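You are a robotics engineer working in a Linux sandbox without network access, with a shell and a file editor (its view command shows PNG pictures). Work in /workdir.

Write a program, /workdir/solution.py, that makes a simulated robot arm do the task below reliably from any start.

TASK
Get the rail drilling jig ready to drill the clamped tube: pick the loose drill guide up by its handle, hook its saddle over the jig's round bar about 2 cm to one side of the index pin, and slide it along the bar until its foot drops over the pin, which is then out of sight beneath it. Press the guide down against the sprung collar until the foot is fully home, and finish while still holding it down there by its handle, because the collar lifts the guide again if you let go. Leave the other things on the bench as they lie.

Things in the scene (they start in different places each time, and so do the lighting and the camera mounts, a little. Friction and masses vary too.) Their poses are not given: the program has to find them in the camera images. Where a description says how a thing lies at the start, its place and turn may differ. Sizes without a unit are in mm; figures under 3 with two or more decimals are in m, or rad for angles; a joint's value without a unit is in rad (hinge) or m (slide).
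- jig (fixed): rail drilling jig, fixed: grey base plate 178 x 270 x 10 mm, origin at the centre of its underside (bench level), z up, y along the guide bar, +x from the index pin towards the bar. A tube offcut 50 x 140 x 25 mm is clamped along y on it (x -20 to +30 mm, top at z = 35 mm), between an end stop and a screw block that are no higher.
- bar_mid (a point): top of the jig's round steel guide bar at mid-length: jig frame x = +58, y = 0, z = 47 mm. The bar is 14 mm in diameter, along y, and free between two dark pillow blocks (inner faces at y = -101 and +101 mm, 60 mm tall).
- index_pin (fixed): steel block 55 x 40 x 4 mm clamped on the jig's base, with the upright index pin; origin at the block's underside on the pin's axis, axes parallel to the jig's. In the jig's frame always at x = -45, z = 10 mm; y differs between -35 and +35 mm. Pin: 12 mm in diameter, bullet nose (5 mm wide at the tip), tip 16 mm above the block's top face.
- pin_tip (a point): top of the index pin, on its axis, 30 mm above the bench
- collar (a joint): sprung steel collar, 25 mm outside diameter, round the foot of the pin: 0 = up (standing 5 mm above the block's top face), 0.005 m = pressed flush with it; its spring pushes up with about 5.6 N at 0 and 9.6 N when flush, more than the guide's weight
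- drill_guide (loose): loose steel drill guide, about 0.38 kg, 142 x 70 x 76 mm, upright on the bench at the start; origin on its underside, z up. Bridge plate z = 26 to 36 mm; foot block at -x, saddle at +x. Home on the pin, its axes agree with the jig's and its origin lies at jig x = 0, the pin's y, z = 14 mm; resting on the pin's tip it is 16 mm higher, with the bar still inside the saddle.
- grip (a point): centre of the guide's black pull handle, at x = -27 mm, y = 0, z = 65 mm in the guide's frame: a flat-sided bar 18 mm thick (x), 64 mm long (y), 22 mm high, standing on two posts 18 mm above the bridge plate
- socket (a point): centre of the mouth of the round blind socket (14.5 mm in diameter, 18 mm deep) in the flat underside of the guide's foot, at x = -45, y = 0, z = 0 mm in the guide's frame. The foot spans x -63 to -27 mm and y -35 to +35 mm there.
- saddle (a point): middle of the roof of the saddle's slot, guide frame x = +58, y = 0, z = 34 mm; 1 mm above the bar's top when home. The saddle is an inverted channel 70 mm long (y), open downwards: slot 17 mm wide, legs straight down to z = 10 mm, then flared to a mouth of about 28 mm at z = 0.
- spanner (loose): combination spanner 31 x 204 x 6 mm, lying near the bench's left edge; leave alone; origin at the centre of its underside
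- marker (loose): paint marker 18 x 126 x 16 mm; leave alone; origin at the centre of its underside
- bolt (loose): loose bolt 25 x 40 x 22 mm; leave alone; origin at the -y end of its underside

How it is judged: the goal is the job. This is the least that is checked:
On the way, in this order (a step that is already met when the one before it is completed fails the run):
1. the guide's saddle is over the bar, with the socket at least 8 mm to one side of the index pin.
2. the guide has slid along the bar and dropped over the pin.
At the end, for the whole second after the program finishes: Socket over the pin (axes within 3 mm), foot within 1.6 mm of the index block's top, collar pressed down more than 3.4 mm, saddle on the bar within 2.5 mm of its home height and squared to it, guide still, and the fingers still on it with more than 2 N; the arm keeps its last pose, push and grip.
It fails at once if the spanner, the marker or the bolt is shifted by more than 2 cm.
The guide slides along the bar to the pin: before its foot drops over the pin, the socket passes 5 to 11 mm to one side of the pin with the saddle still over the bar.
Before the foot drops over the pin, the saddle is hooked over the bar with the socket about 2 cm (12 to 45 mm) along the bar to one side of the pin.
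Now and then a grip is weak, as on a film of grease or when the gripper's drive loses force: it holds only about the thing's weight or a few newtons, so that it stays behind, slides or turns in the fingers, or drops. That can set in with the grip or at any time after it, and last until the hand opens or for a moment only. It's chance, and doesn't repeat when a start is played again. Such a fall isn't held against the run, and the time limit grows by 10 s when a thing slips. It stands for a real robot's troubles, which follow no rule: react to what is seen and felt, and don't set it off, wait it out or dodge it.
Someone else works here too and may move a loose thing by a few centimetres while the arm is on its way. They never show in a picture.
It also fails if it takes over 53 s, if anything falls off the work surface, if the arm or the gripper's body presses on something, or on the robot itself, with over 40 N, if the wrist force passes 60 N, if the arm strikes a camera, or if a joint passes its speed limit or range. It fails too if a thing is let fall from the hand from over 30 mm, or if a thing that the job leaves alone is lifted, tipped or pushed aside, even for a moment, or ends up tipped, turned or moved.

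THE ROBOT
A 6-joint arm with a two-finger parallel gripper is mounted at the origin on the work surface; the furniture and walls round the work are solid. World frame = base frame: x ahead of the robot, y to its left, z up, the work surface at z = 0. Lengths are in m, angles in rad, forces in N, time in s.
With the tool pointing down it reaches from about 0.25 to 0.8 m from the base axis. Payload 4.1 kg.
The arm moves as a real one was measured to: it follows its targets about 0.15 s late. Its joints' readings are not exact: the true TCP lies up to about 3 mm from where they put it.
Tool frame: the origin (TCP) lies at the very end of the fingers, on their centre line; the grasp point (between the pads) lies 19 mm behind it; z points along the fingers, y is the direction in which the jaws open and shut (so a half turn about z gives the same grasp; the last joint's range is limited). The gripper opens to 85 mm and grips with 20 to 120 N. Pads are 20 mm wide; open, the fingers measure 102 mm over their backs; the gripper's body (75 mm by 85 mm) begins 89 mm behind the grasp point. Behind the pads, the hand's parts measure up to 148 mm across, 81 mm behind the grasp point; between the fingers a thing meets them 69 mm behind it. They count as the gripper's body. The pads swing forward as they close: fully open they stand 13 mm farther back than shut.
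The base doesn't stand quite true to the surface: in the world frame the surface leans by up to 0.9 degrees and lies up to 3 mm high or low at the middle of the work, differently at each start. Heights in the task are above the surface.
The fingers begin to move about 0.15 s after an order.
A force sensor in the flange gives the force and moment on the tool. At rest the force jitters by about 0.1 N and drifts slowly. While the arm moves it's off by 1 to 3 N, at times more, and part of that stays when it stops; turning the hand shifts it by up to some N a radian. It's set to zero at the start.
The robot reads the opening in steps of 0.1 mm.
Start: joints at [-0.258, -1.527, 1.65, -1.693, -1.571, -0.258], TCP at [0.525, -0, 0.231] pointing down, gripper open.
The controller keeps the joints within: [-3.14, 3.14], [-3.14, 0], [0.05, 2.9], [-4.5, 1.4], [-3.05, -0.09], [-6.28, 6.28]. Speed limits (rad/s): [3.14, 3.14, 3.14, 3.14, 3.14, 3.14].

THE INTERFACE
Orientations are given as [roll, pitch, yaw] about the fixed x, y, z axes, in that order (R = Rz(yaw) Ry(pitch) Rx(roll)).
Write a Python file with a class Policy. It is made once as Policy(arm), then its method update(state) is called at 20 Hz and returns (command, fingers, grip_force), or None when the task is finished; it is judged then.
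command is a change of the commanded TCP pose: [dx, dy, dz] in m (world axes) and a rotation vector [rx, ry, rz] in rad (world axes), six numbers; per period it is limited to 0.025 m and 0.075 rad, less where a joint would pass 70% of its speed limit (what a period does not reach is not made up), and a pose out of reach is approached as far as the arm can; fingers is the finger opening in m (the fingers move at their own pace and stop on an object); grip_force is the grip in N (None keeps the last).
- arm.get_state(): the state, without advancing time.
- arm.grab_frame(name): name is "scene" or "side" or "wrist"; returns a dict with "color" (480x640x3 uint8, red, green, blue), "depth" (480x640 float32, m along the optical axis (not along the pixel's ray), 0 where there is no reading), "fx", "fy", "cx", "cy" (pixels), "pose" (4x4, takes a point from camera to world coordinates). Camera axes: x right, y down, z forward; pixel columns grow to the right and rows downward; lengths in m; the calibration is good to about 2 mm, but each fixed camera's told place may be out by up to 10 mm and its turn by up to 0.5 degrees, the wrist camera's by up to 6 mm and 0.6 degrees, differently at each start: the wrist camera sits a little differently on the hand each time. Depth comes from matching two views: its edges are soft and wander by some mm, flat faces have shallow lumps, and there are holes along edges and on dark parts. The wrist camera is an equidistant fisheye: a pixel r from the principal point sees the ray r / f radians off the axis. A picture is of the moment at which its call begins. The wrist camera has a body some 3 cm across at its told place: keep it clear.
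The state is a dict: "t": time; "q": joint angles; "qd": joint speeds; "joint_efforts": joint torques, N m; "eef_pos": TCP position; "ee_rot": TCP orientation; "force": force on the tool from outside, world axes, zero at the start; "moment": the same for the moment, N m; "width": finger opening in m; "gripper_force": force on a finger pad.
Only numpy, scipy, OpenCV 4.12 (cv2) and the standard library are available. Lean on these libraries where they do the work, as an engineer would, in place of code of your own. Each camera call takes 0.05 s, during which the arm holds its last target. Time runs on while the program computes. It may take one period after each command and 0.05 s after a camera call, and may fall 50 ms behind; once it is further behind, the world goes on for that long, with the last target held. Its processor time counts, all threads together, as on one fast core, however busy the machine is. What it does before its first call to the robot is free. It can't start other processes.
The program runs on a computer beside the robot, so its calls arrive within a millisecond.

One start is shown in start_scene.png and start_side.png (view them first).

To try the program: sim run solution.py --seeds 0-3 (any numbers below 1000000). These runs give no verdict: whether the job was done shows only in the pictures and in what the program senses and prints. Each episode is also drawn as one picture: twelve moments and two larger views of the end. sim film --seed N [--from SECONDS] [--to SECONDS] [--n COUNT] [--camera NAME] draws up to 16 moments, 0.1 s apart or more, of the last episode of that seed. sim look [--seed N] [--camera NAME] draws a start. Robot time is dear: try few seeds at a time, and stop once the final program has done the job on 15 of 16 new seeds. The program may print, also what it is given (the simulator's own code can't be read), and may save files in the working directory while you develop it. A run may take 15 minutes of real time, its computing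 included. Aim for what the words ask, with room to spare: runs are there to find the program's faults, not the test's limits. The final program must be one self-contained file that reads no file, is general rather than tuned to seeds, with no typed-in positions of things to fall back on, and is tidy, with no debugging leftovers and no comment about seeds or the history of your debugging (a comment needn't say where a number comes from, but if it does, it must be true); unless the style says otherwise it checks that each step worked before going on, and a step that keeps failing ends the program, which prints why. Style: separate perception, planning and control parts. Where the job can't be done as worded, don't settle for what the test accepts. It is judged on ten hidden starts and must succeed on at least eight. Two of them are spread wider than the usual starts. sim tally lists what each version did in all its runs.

View /workdir/start_scene.png

View /workdir/start_side.png

```bash
cd /workdir; ls -la; sim --help; sim run --help; sim look --help; sim film --help; nproc; python3 -c "import numpy, scipy, cv2; print(numpy.__version__, scipy.__version__, cv2.__version__)"
```

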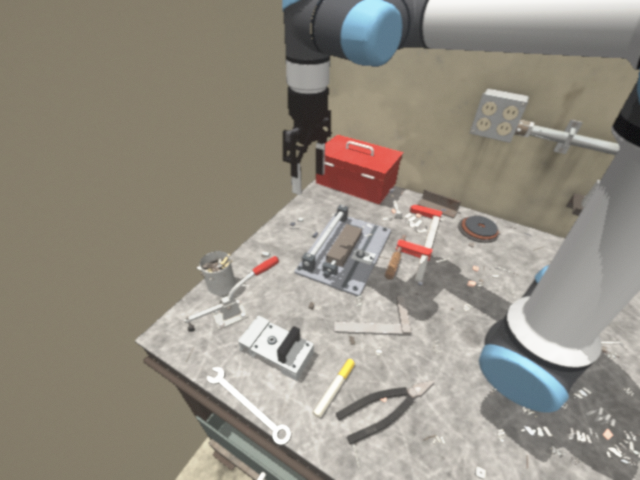

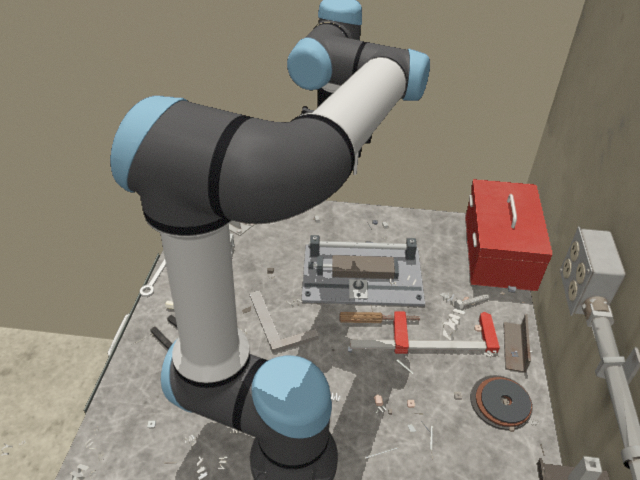

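```text
total 840
drwxr-xr-x  3 agent agent   4096 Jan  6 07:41 .
drwxr-xr-x 23 root  root    4096 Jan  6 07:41 ..
drwxr-xr-x  2 agent agent   4096 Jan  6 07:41 pics
-rw-r--r--  1 agent agent 389109 Jan  1  1970 start_scene.png
-rw-r--r--  1 agent agent 456093 Jan  1  1970 start_side.png
usage: sim [-h] {run,look,film,tally} ...

positional arguments:
  {run,look,film,tally}

options:
  -h, --help            show this help message and exit
usage: sim run [-h] [--seeds SEEDS] [--film] program

positional arguments:
  program

options:
  -h, --help     show this help message and exit
  --seeds SEEDS
  --film
usage: sim look [-h] [--seed SEED] [--camera CAMERA]

options:
  -h, --help       show this help message and exit
  --seed SEED
  --camera CAMERA
usage: sim film [-h] [--seed SEED] [--from START] [--to STOP] [--n N]
                [--camera CAMERA]

options:
  -h, --help       show this help message and exit
  --seed SEED
  --from START
  --to STOP
  --n N
  --camera CAMERA
4
2.3.5 1.16.1 4.12.0
```

```bash
cd /workdir; sim look --seed 1 --camera wrist; sim look --seed 1; sim look --seed 2;  ls pics
```

```text
picture: /workdir/pics/look_1.png
picture: /workdir/pics/look_2.png
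picture: /workdir/pics/look_3.png
look_1.png
look_2.png
look_3.png
```

View /workdir/pics/look_1.png

View /workdir/pics/look_2.png

View /workdir/pics/look_3.png

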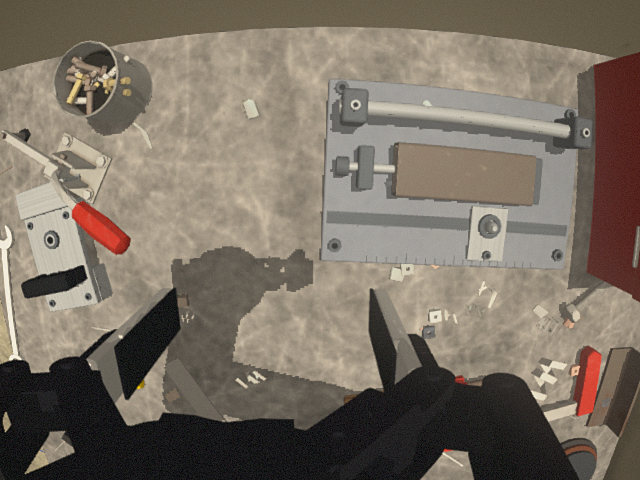

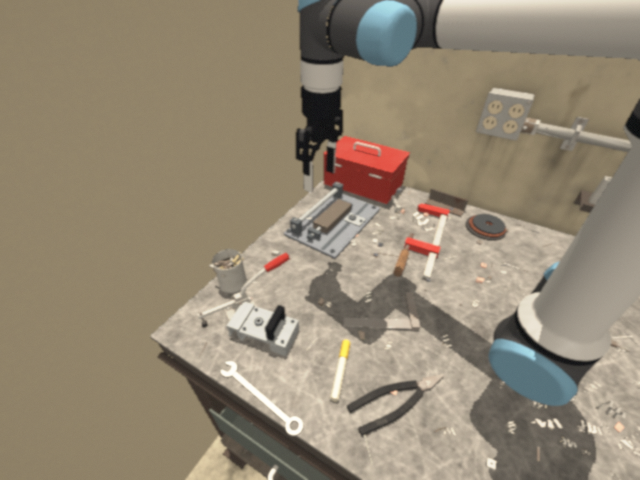

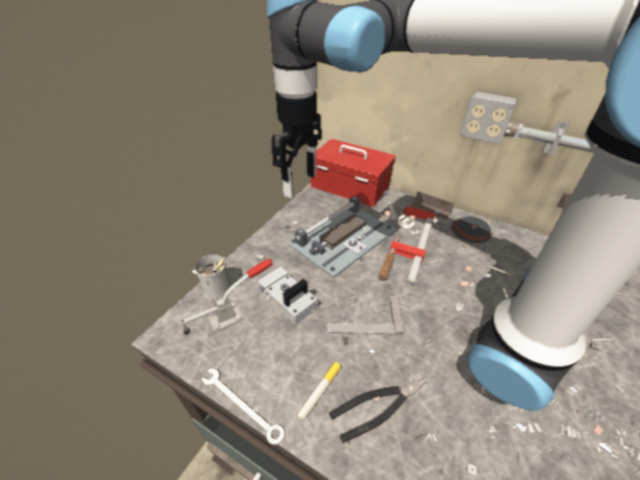

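```bash
cd /workdir; mkdir -p data; cat > cap.py <<'E'
import numpy as np, pickle, os, time
from scipy.spatial.transform import Rotation as Rot
class Policy:
    def __init__(s, arm):
        s.arm=arm; s.g=s.run(); s.out=[]; s.log=[]
    def snap(s,names):
        st=s.arm.get_state()
        s.out.append((st,{n:s.arm.grab_frame(n) for n in names}))
    def run(s):
        st=s.arm.get_state(); print(st)
        p=np.array(st['eef_pos'])
        s.snap(['wrist','scene','side'])
        for tgt in ([0.50,0.17,0.2],[0.50,-0.12,0.16]):
            while np.linalg.norm(tgt-p)>1e-6:
                d=tgt-p; d*=min(1,0.015/np.linalg.norm(d)); p=p+d
                yield np.r_[d,0,0,0],0.085,None
            for i in range(10): yield np.zeros(6),0.085,None
            s.snap(['wrist','scene','side'])
        pickle.dump((s.out,s.log),open('/workdir/data/cap_%d.pkl'%len([f for f in os.listdir('/workdir/data') if f.startswith('cap_')]),'wb'))
    def update(s,state):
        s.log.append(state)
        return next(s.g,None)
E
sim run cap.py --seeds 0-0; ls data
```

```text
seed 0: ran (4.35 s)
  peaks (forces smoothed over 0.04 s; joint_speed as a share of its limit): {'wrist_N': 2.09, 'joint_speed': 0.19}
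  printed:
    {'t': 0.0, 'q': array([-0.258108, -1.527108,  1.649616, -1.6932  , -1.5708  , -0.25812 ]), 'qd': array([ 0.00045643, -0.00033853, -0.001243  , -0.00013391, -0.0016414 ,
            0.00037872]), 'joint_efforts': array([-2.05406305e-01, -2.47493026e+01, -2.29568376e+01, -2.56336598e+00,
           -1.51616643e-02,  1.71897223e-02]), 'eef_pos': array([ 5.24980800e-01, -3.48130187e-06,  2.31154939e-01]), 'ee_rot': array([-3.14156957e+00,  1.01808248e-04,  1.20013664e-05]), 'force': array([0., 0., 0.]), 'moment': array([-4.26964389e-05, -6.00752536e-04,  3.63401457e-04]), 'gripper_force': 0.0, 'width': 0.085412}
seed 0 drawn, picture: /workdir/pics/film_1_0.png
1 run
cap_0.pkl
```

```bash
cd /workdir; cat > v.py <<'E'
import pickle,numpy as np,cv2,sys
np.set_printoptions(precision=4,suppress=True,linewidth=150)
from scipy.spatial.transform import Rotation as Rot
out,log=pickle.load(open('data/cap_0.pkl','rb'))
rows=[]
for st,fr in out:
    T=np.eye(4);T[:3,:3]=Rot.from_euler('xyz',st['ee_rot']).as_matrix();T[:3,3]=st['eef_pos']
    print(st['eef_pos']); print(np.linalg.inv(T)@fr['wrist']['pose'])
    f=fr['wrist']
    d=cv2.applyColorMap(np.clip(f['depth']/0.4*255,0,255).astype(np.uint8),cv2.COLORMAP_TURBO)
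    rows.append(np.hstack([f['color'][...,::-1],d]))
for n,f in out[0][1].items(): print(n,[f[k] for k in 'fx fy cx cy'.split()],f['pose'],f.keys())
cv2.imwrite('pics/t.png',np.vstack(rows))
for s in log[::3]: print(s['t'],s['eef_pos'],s['force'],s['moment'])
E
python3 v.py
```

View /workdir/pics/t.png

```text
[ 0.525  -0.      0.2312]
[[-0.0005 -0.9752 -0.2213  0.0654]
 [ 1.     -0.0004 -0.0004  0.018 ]
 [ 0.0003 -0.2213  0.9752 -0.1882]
 [ 0.      0.      0.      1.    ]]
[0.5    0.1699 0.2   ]
[[-0.0005 -0.9752 -0.2213  0.0654]
 [ 1.     -0.0004 -0.0004  0.018 ]
 [ 0.0003 -0.2213  0.9752 -0.1882]
 [ 0.      0.      0.      1.    ]]
[ 0.5    -0.1199  0.16  ]
[[-0.0005 -0.9752 -0.2214  0.0654]
 [ 1.     -0.0004 -0.0005  0.018 ]
 [ 0.0004 -0.2214  0.9752 -0.1882]
 [ 0.      0.      0.      1.    ]]
wrist [428.2015513300916, 428.2015513300916, 320.68688856475336, 245.79226309566573] [[-0.0005 -0.9752 -0.2214  0.5904]
 [-1.      0.0004  0.0005 -0.018 ]
 [-0.0004  0.2214 -0.9752  0.4194]
 [ 0.      0.      0.      1.    ]] dict_keys(['color', 'depth', 'fx', 'fy', 'cx', 'cy', 'pose'])
scene [334.8194463279213, 334.8194463279213, 318.90990732706723, 247.47070737630293] [[-0.8876 -0.3022  0.3475  0.1776]
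 [-0.46    0.6171 -0.6384  0.5221]
 [-0.0215 -0.7265 -0.6868  0.6432]
 [ 0.      0.      0.      1.    ]] dict_keys(['color', 'depth', 'fx', 'fy', 'cx', 'cy', 'pose'])
side [583.8065895308968, 583.8065895308968, 324.6577140812839, 240.36153468580196] [[ 0.0722 -0.6816  0.7281 -0.4808]
 [-0.997  -0.0301  0.0708 -0.1007]
 [-0.0263 -0.7311 -0.6818  0.9653]
 [ 0.      0.      0.      1.    ]] dict_keys(['color', 'depth', 'fx', 'fy', 'cx', 'cy', 'pose'])
0.0 [ 0.525  -0.      0.2312] [0. 0. 0.] [-0.     -0.0006  0.0004]
0.3 [0.5237 0.01   0.2292] [-0.3336 -2.0505  0.822 ] [-0.2608 -0.0207 -0.0032]
0.45 [0.5186 0.0467 0.2226] [ 0.3544 -0.5182  0.8289] [-0.0528  0.0013 -0.0004]
0.6 [0.5125 0.0895 0.2148] [-0.7766 -0.6828  0.0997] [-0.0138  0.004  -0.0002]
0.75 [0.5061 0.1331 0.2068] [-1.4011 -0.505   0.7198] [0.0643 0.0073 0.0018]
0.9 [0.5012 0.1631 0.2013] [-0.5342  0.9282 -0.4761] [ 0.1956  0.0324 -0.01  ]
1.05 [0.5001 0.1691 0.2002] [-0.0808 -0.1656 -0.129 ] [ 0.0173 -0.0056  0.0033]
1.2 [0.5    0.1699 0.2   ] [ 0.2423 -0.0607 -0.2629] [-0.0105 -0.0005 -0.0011]
1.5 [0.5    0.1671 0.1996] [-0.0531  3.3427  0.1545] [0.3479 0.0106 0.0012]
1.65 [0.5004 0.1362 0.1954] [0.2606 1.9737 0.6139] [ 0.0938  0.0021 -0.0046]
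1.8 [0.5006 0.0936 0.1895] [-0.6258  0.8979 -0.3425] [ 0.0126  0.0049 -0.0017]
1.95 [0.5007 0.0493 0.1834] [ 1.1825  0.6939 -0.5305] [ 0.0315 -0.0024  0.0018]
2.1 [0.5007 0.0048 0.1772] [-0.3849  0.4985  0.6191] [ 0.0089  0.0164 -0.0006]
2.25 [ 0.5007 -0.0397  0.1711] [0.1505 0.5075 0.6132] [0.0146 0.0108 0.0173]
2.4 [ 0.5007 -0.0842  0.165 ] [ 0.0044 -0.1048 -0.7931] [-0.0808  0.0062  0.0083]
2.55 [ 0.5002 -0.1134  0.1608] [-0.1074 -0.9048 -0.3957] [-0.1762  0.0054  0.001 ]
2.7 [ 0.5    -0.1191  0.1601] [-0.0709  0.5939 -0.4486] [-0.0182  0.006  -0.0031]
2.85 [ 0.5    -0.1199  0.16  ] [-0.3135  0.2891 -0.2236] [ 0.0115  0.0047 -0.0067]
```

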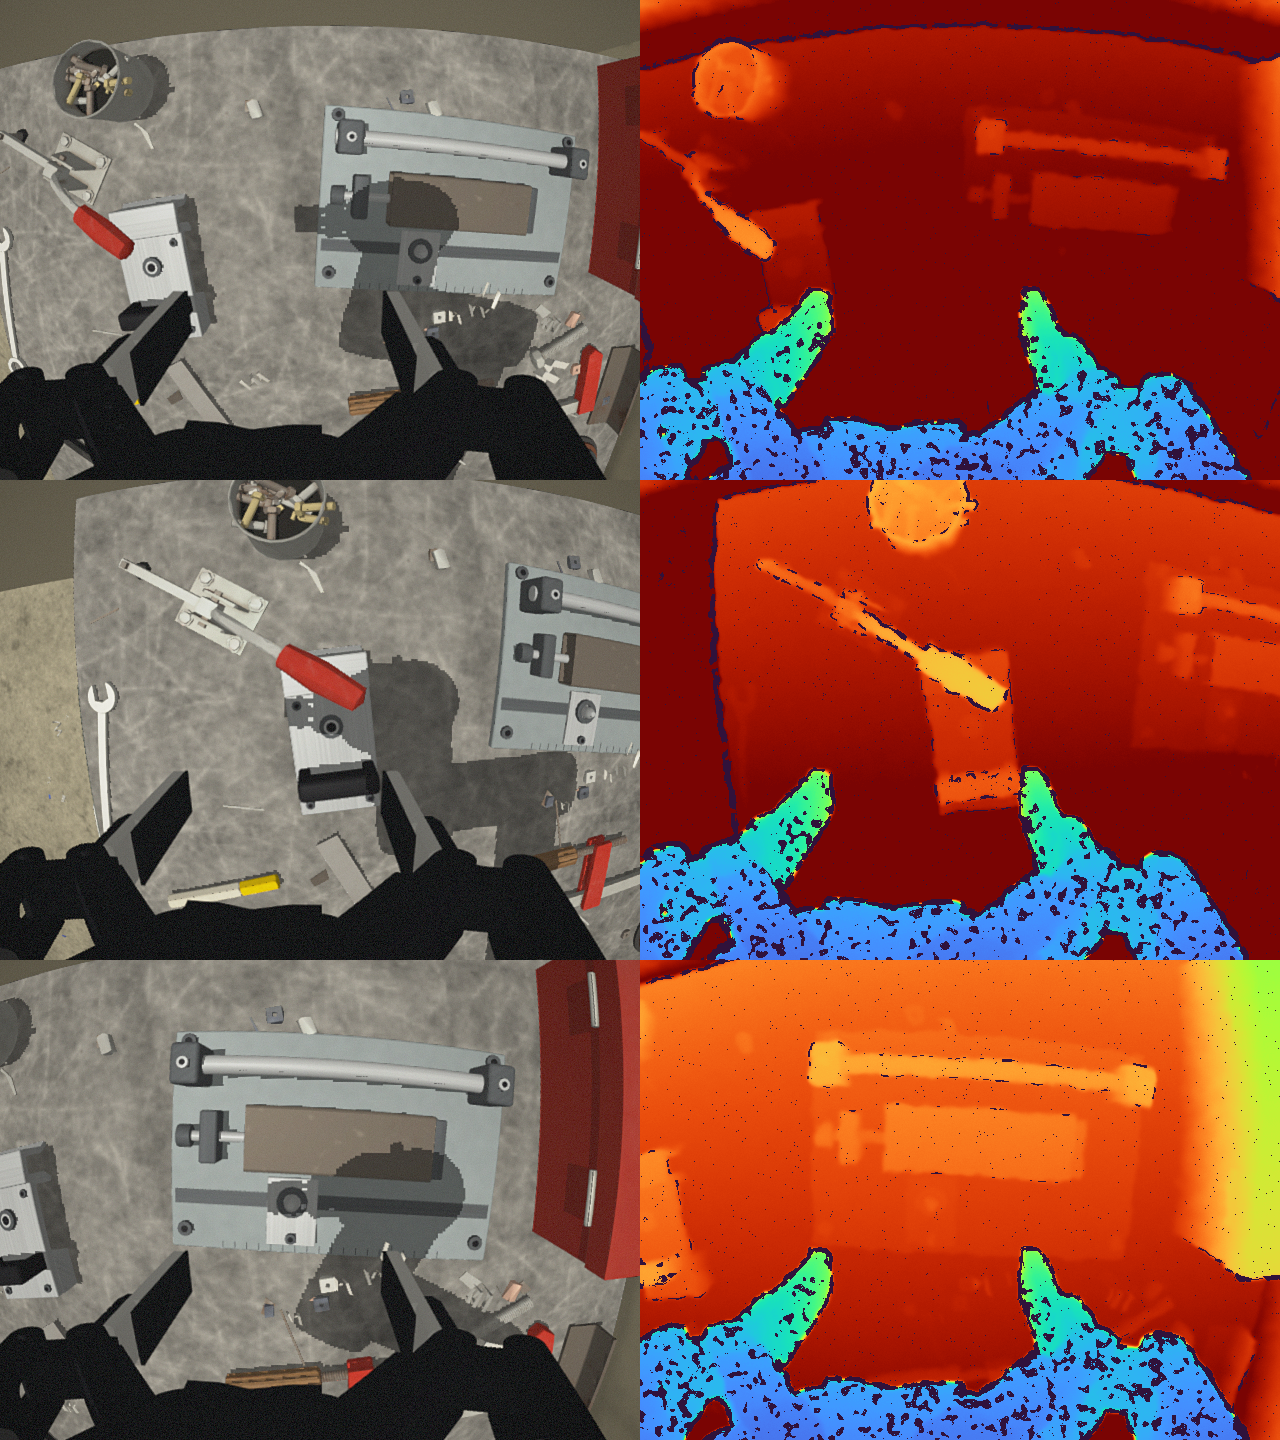

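```bash
cd /workdir; cat > u.py <<'E'
import pickle,numpy as np,cv2,sys
np.set_printoptions(precision=4,suppress=True,linewidth=170)
from scipy.spatial.transform import Rotation as Rot
def cloud(f,fish):
    v,u=np.mgrid[:480,:640]
    x=(u-f['cx'])/f['fx'];y=(v-f['cy'])/f['fy']
    if fish:
        r=np.hypot(x,y)+1e-9; s=np.tan(r)/r; x=x*s;y=y*s
    d=f['depth'];P=np.dstack([x*d,y*d,d])
    ok=d>0
    return P[ok]@f['pose'][:3,:3].T+f['pose'][:3,3],f['color'][ok]
def hm(P,C,x0=0.2,x1=0.8,y0=-0.4,y1=0.45,res=0.001,zmax=0.16):
    i=((x1-P[:,0])/res).astype(int);j=((y1-P[:,1])/res).astype(int)
    H,W=int((x1-x0)/res),int((y1-y0)/res)
    ok=(i>=0)&(i<H)&(j>=0)&(j<W)&(P[:,2]<zmax)
    o=np.argsort(P[ok,2]);i=i[ok][o];j=j[ok][o]
    h=np.full((H,W),-1.);h[i,j]=P[ok,2][o];c=np.zeros((H,W,3),np.uint8);c[i,j]=C[ok][o][:,::-1]
    v=cv2.applyColorMap(np.clip((h+0.01)/zmax*255,0,255).astype(np.uint8),cv2.COLORMAP_TURBO);v[h==-1]=0
    return h,v,c
E
cat > v.py <<'E'
from u import *
out,log=pickle.load(open('data/cap_0.pkl','rb'))
rows=[]
for f,fish,res in [(out[0][1]['wrist'],1,.0012),(out[1][1]['wrist'],1,.0012),(out[0][1]['scene'],0,.0036)]:
    P,C=cloud(f,fish);h,v,c=hm(P,C,res=res)
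    rows.append(cv2.resize(np.hstack([v,c]),(1416,500),interpolation=0))
    red=(C[:,0]>1.8*C[:,1].astype(float))&(P[:,1]>0.1)&(C[:,0]>80)
    print(np.percentile(P[red],[1,50,99],axis=0))
cv2.imwrite('pics/t.png',np.vstack(rows))
E
python3 v.py
```

View /workdir/pics/t.png

```text
[[0.5129 0.125  0.0812]
 [0.5347 0.1472 0.1279]
 [0.552  0.1928 0.1358]]
[[0.5169 0.1247 0.0827]
 [0.5365 0.1519 0.1271]
 [0.5529 0.1798 0.1353]]
[[0.5212 0.1137 0.101 ]
 [0.5323 0.1507 0.1181]
 [0.5569 0.1711 0.1283]]
```

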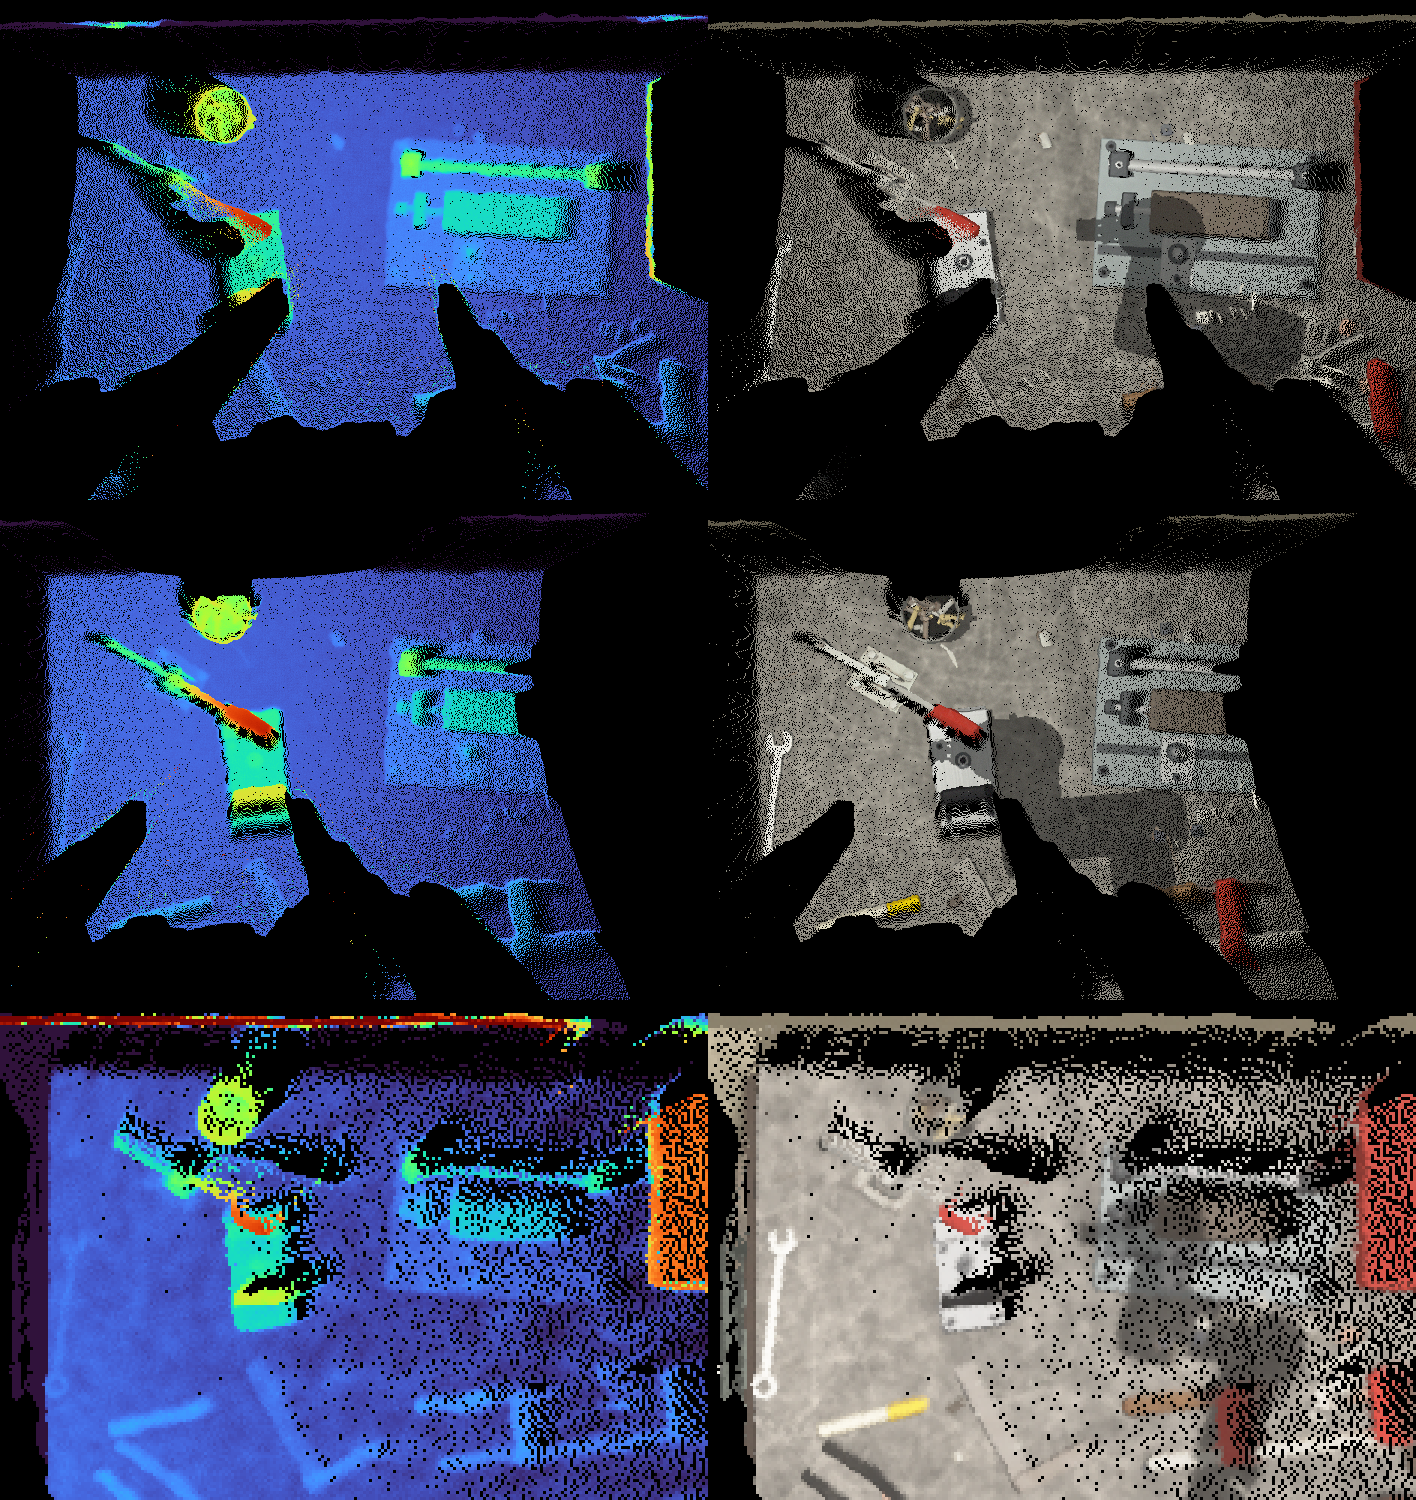

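```bash
cd /workdir; for s in $(seq 3 22); do sim look --seed $s --camera wrist; done > /tmp/l.txt; python3 - <<'E'
import cv2,numpy as np
fs=[l.split()[-1] for l in open('/tmp/l.txt')]
im=[cv2.resize(cv2.imread(f),(480,360),interpolation=cv2.INTER_AREA) for f in fs]
for k,i in enumerate(im): cv2.putText(i,str(k+3),(200,340),0,1,(0,255,255),2)
cv2.imwrite('pics/t.png',np.vstack([np.hstack(im[i:i+4]) for i in range(0,20,4)]))
E
sim tally
```

View /workdir/pics/t.png

```text
version 1, cap.py: 1 runs, on seeds 0; peak wrist force 2 N, highest fall 0 mm, largest shift of a thing to be left alone 0 mm
The program as it stands hasn't run.
```

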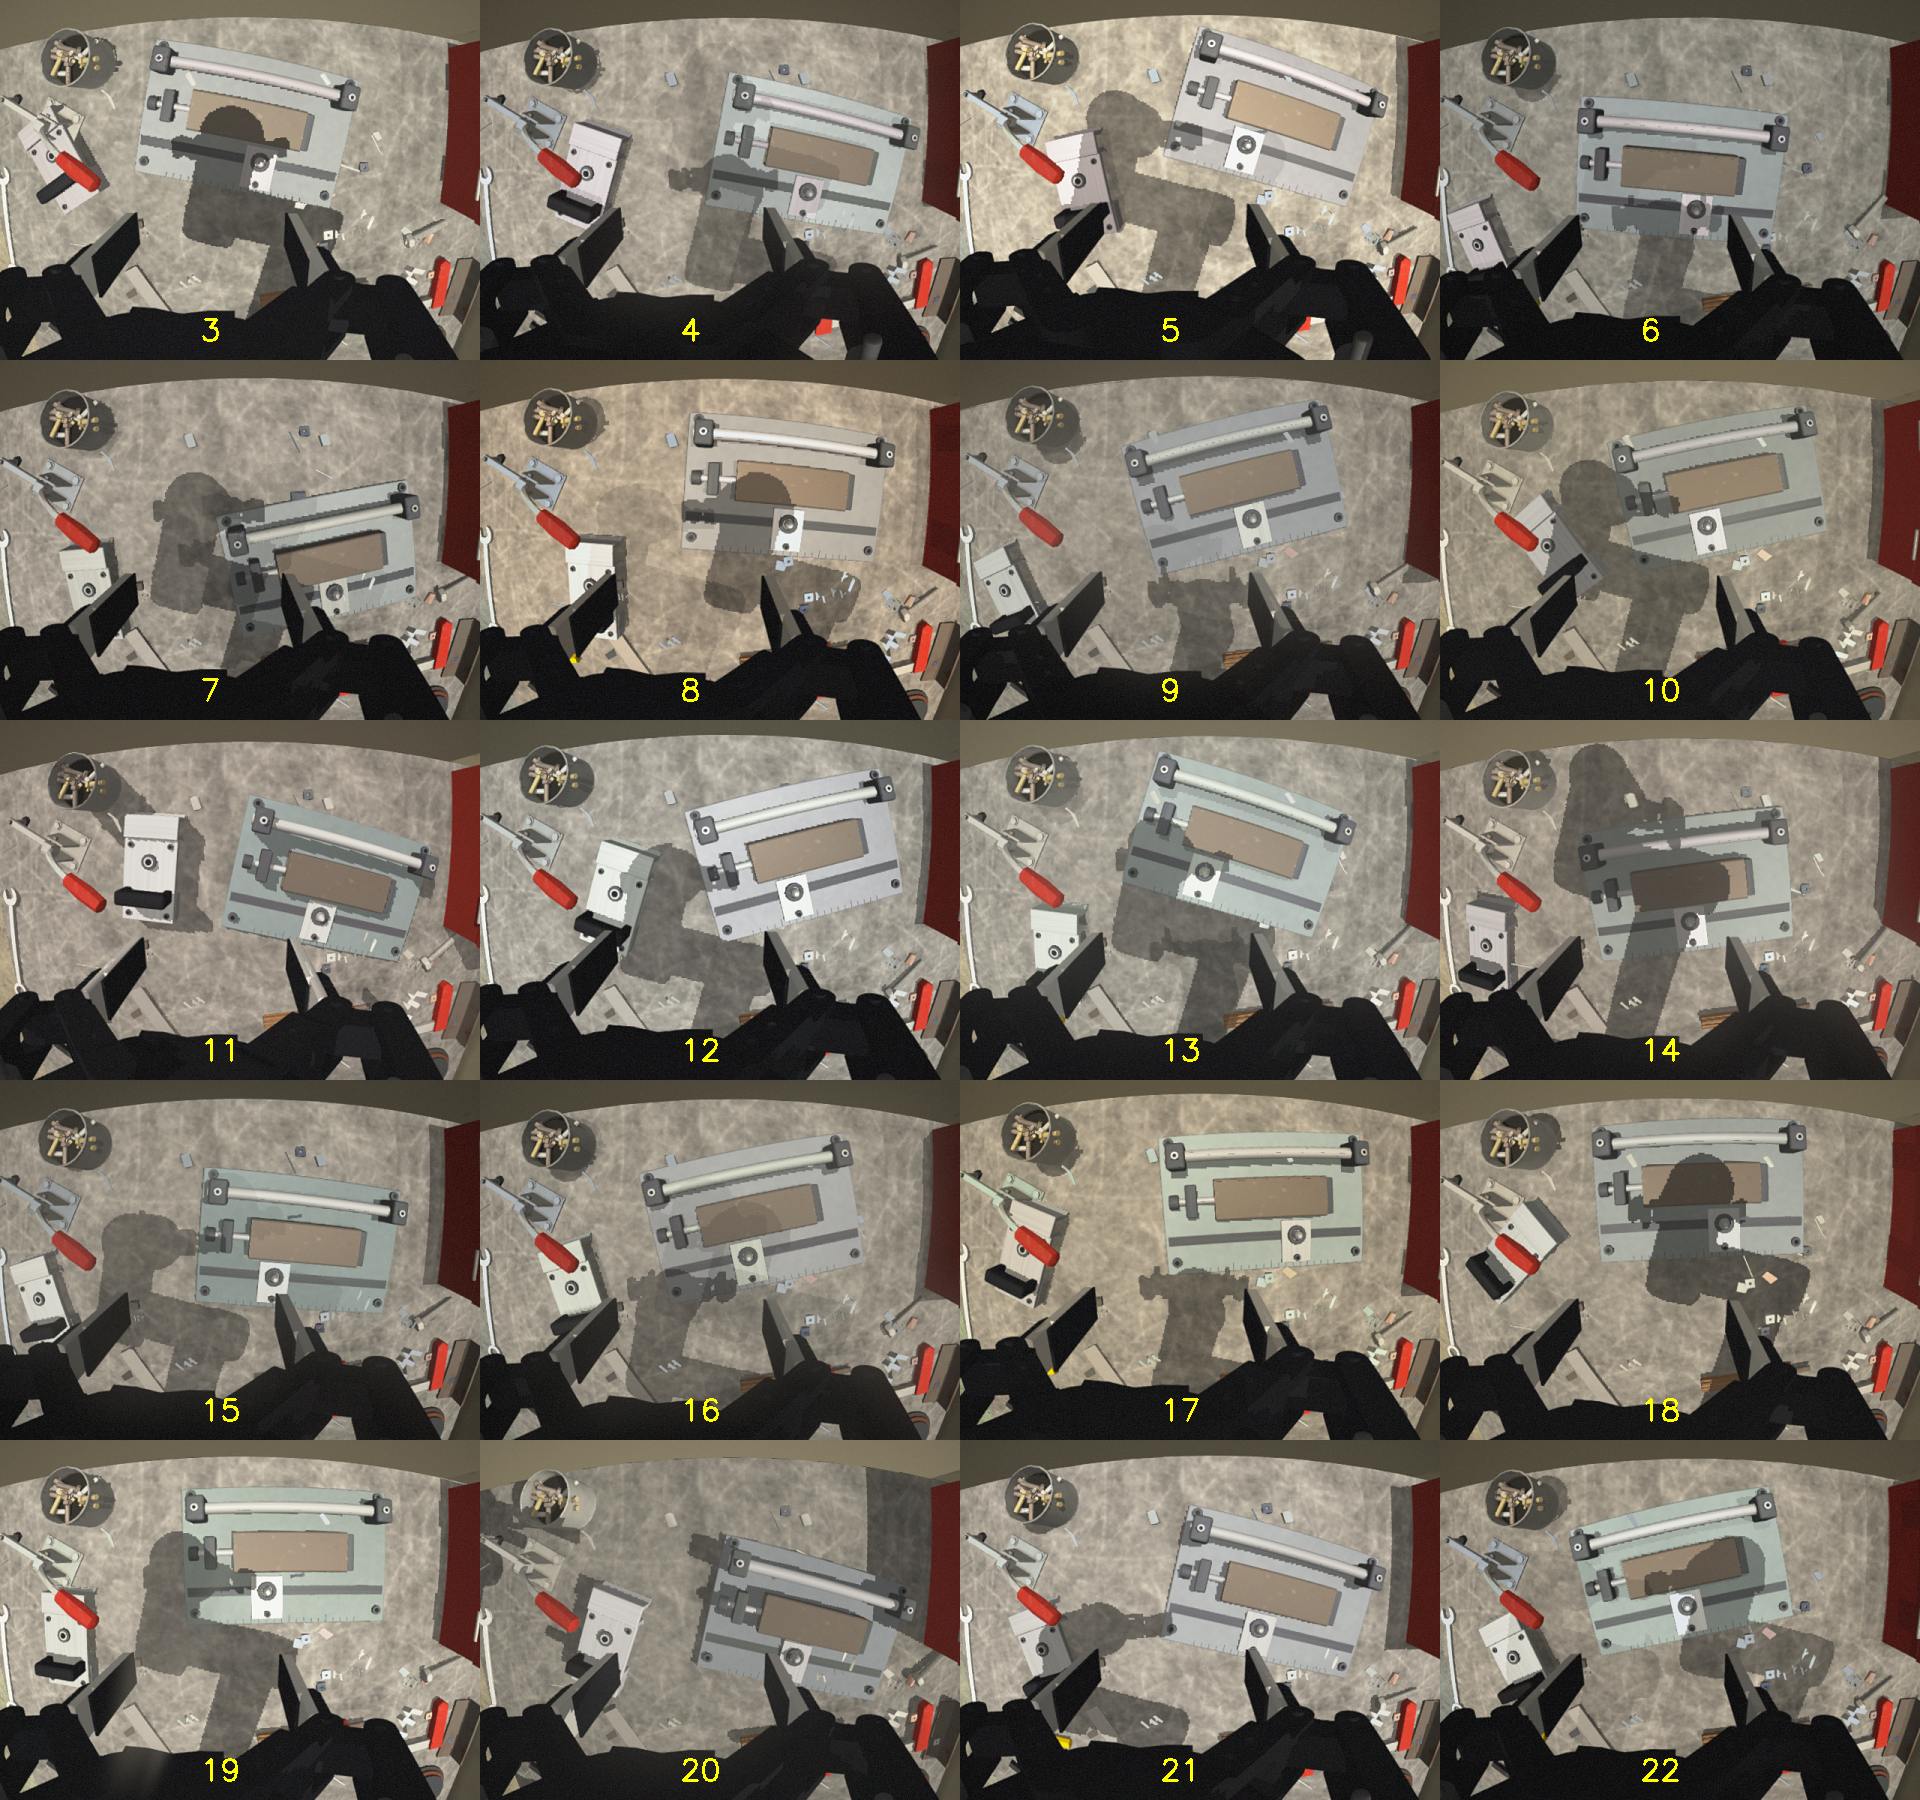

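```bash
cd /workdir; cat > cap.py <<'E'
import numpy as np, pickle, os, time
from scipy.spatial.transform import Rotation as Rot
np.set_printoptions(precision=4,suppress=True,linewidth=170)
class Policy:
    def __init__(s, arm):
        s.arm=arm; s.g=s.run(); s.out=[]; s.log=[]; s.w=0.085
    def snap(s,names=['wrist']):
        st=s.arm.get_state()
        s.out.append((st,{n:s.arm.grab_frame(n) for n in names}))
    def go(s,tgt,yaw,v=0.3,guard=None,wait=8,verbose=False):
        tgt=np.array(tgt); n=int(max(np.linalg.norm(tgt-s.p)/v*20,abs(yaw-s.yaw)/0.06,1))+1
        d=(tgt-s.p)/n; dy=(yaw-s.yaw)/n; f0=s.st['force']
        for i in range(n):
            s.p=s.p+d; s.yaw+=dy
            yield np.r_[d,0,0,dy],s.w,80
            if verbose: print(round(s.st['t'],2),s.p,s.st['eef_pos'],s.st['force']-f0,s.st['moment'])
            if guard and np.linalg.norm(s.st['force']-f0)>guard: print('contact',s.st['eef_pos']);break
        for i in range(wait):
            yield np.zeros(6),s.w,80
            if verbose: print('w',round(s.st['t'],2),s.p,s.st['eef_pos'],s.st['force']-f0,s.st['width'],s.st['gripper_force'])
    def run(s):
        s.p=np.array(s.st['eef_pos']); s.yaw=0
        yield from s.go([0.53,-0.14,0.13],1.5); s.snap()
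        yield from s.go([0.49,-0.12,0.10],1.5); s.snap()
        yield from s.go([0.46,0.14,0.18],1.7); s.snap()
        s.w=0
        yield from s.go([0.535,0.15,0.16],1.7,wait=20)
        yield from s.go([0.535,0.15,0.105],1.7,v=0.02,guard=4); print('lever',s.st['eef_pos'],s.st['force']); s.snap(['wrist','scene'])
        yield from s.go([0.535,0.15,0.16],1.7,wait=0)
        yield from s.go([0.54,-0.14,0.16],1.5,wait=0)
        yield from s.go([0.54,-0.14,0.045],1.5,v=0.15)
        yield from s.go([0.54,-0.14,0.02],1.5,v=0.008,guard=5,verbose=True)
        pickle.dump((s.out,s.log),open('/workdir/data/cap_1.pkl','wb'))
    def update(s,state):
        s.log.append(state); s.st=state
        return next(s.g,None)
E
sim run cap.py --seeds 0-0; cat > v.py <<'E'
from u import *
out,log=pickle.load(open('data/cap_1.pkl','rb'))
rows=[]
for st,fr in out:
    f=fr['wrist']
    P,C=cloud(f,1); ok=f['depth']>0; z=np.zeros((480,640));z[ok]=P[:,2]
    d=cv2.applyColorMap(np.clip(z/0.08*255,0,255).astype(np.uint8),cv2.COLORMAP_TURBO);d[~ok]=0
    rows.append(np.hstack([f['color'][...,::-1],d]))
cv2.imwrite('pics/t.png',np.vstack(rows))
E
python3 v.py
```

View /workdir/pics/t.png

```text
seed 0: ran (13.55 s)
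  peaks (forces smoothed over 0.04 s; joint_speed as a share of its limit): {'wrist_N': 23.07, 'joint_speed': 0.43}
  printed:
    lever [0.535 0.15  0.105] [-7.9895 -6.2377  0.6891]
    10.8 [ 0.54   -0.14    0.0446] [ 0.54   -0.14    0.0451] [ 0.1981 -0.0701 -0.0812] [-0.1645  0.2759  0.0677]
    10.85 [ 0.54   -0.14    0.0442] [ 0.54  -0.14   0.045] [ 0.1953 -0.0603 -0.0145] [-0.1594  0.2744  0.0734]
    10.9 [ 0.54   -0.14    0.0438] [ 0.54   -0.14    0.0448] [0.4312 0.0591 0.2258] [-0.1651  0.2755  0.0656]
    10.95 [ 0.54   -0.14    0.0434] [ 0.54   -0.14    0.0445] [ 0.3918 -0.0601 -0.1345] [-0.1611  0.2722  0.0716]
    11.0 [ 0.54  -0.14   0.043] [ 0.54   -0.14    0.0441] [ 0.6085  0.0258 -0.5236] [-0.1654  0.2754  0.0704]
    11.05 [ 0.54   -0.14    0.0426] [ 0.54   -0.14    0.0437] [ 0.5264  0.0179 -0.2105] [-0.1662  0.2733  0.0719]
    11.1 [ 0.54   -0.14    0.0422] [ 0.54   -0.14    0.0434] [ 0.2233 -0.4951 -0.2944] [-0.1781  0.2749  0.0726]
    11.15 [ 0.54   -0.14    0.0418] [ 0.54  -0.14   0.043] [ 0.0004 -0.0871 -0.6198] [-0.1687  0.2779  0.073 ]
    11.2 [ 0.54   -0.14    0.0414] [ 0.54   -0.14    0.0426] [ 0.051   0.0365 -0.4621] [-0.1652  0.2882  0.0713]
    11.25 [ 0.54  -0.14   0.041] [ 0.54   -0.14    0.0422] [ 0.0578 -0.162  -0.3743] [-0.1717  0.2768  0.0785]
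    11.3 [ 0.54   -0.14    0.0406] [ 0.54   -0.14    0.0418] [-0.1106 -0.2609 -0.2144] [-0.1759  0.2854  0.0734]
    11.35 [ 0.54   -0.14    0.0402] [ 0.54   -0.14    0.0414] [-0.1888 -0.0443 -0.4471] [-0.1629  0.278   0.0678]
    11.4 [ 0.54   -0.14    0.0398] [ 0.54  -0.14   0.041] [-0.0987 -0.2119 -0.0887] [-0.1618  0.2802  0.0717]
    11.45 [ 0.54   -0.14    0.0394] [ 0.54   -0.14    0.0406] [-0.0501 -0.0515 -0.5439] [-0.1638  0.2758  0.0735]
    11.5 [ 0.54  -0.14   0.039] [ 0.54   -0.14    0.0402] [-0.0007  0.0608 -0.7615] [-0.1619  0.2815  0.0693]
    11.55 [ 0.54   -0.14    0.0387] [ 0.54   -0.14    0.0398] [ 0.3754  0.2698 -0.2157] [-0.1602  0.2718  0.0686]
    11.6 [ 0.54   -0.14    0.0383] [ 0.54   -0.14    0.0394] [-0.0078  0.035  -0.1939] [-0.1599  0.2821  0.0654]
    11.65 [ 0.54   -0.14    0.0379] [ 0.54  -0.14   0.039] [0.1984 0.1976 0.1653] [-0.1563  0.2833  0.0735]
    11.7 [ 0.54   -0.14    0.0375] [ 0.54   -0.14    0.0386] [ 0.1885 -0.1622 -0.3257] [-0.1489  0.2728  0.0708]
    11.75 [ 0.54   -0.14    0.0371] [ 0.54   -0.14    0.0382] [ 0.4437 -0.4531 -0.0647] [-0.1675  0.2728  0.0851]
    11.8 [ 0.54   -0.14    0.0367] [ 0.54   -0.14    0.0378] [ 0.5977  0.0578 -0.0475] [-0.167   0.2654  0.0784]
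    11.85 [ 0.54   -0.14    0.0363] [ 0.54   -0.14    0.0374] [-1.0293  0.4736  7.3762] [0.1215 0.6392 0.0775]
    contact [ 0.54   -0.14    0.0374]
    w 11.9 [ 0.54   -0.14    0.0363] [ 0.5401 -0.14    0.0373] [-4.7489  2.449  13.4079] -0.0 6.9314090214902535
    w 11.95 [ 0.54   -0.14    0.0363] [ 0.5402 -0.1401  0.0373] [-6.8244  3.3289 17.0593] 0.0 8.798770169669297
    w 12.0 [ 0.54   -0.14    0.0363] [ 0.5402 -0.14    0.0373] [-7.8869  3.7942 19.0204] 0.0 9.623238617205061
    w 12.05 [ 0.54   -0.14    0.0363] [ 0.5402 -0.14    0.0373] [-8.5659  3.9155 19.6007] 0.0 9.991797002730891
    w 12.1 [ 0.54   -0.14    0.0363] [ 0.5402 -0.14    0.0373] [-8.6548  3.8209 19.8052] 0.0 10.161315430887043
    w 12.15 [ 0.54   -0.14    0.0363] [ 0.5402 -0.14    0.0373] [-8.642   4.0469 20.179 ] 0.0 10.242959519382566
    w 12.2 [ 0.54   -0.14    0.0363] [ 0.5402 -0.14    0.0373] [-8.5929  4.1062 20.354 ] 0.0 10.282250413438305
    w 12.25 [ 0.54   -0.14    0.0363] [ 0.5402 -0.14    0.0373] [-8.6341  4.1478 20.302 ] 0.0 10.30146459583193
seed 0 drawn, picture: /workdir/pics/film_2_0.png
1 run
```

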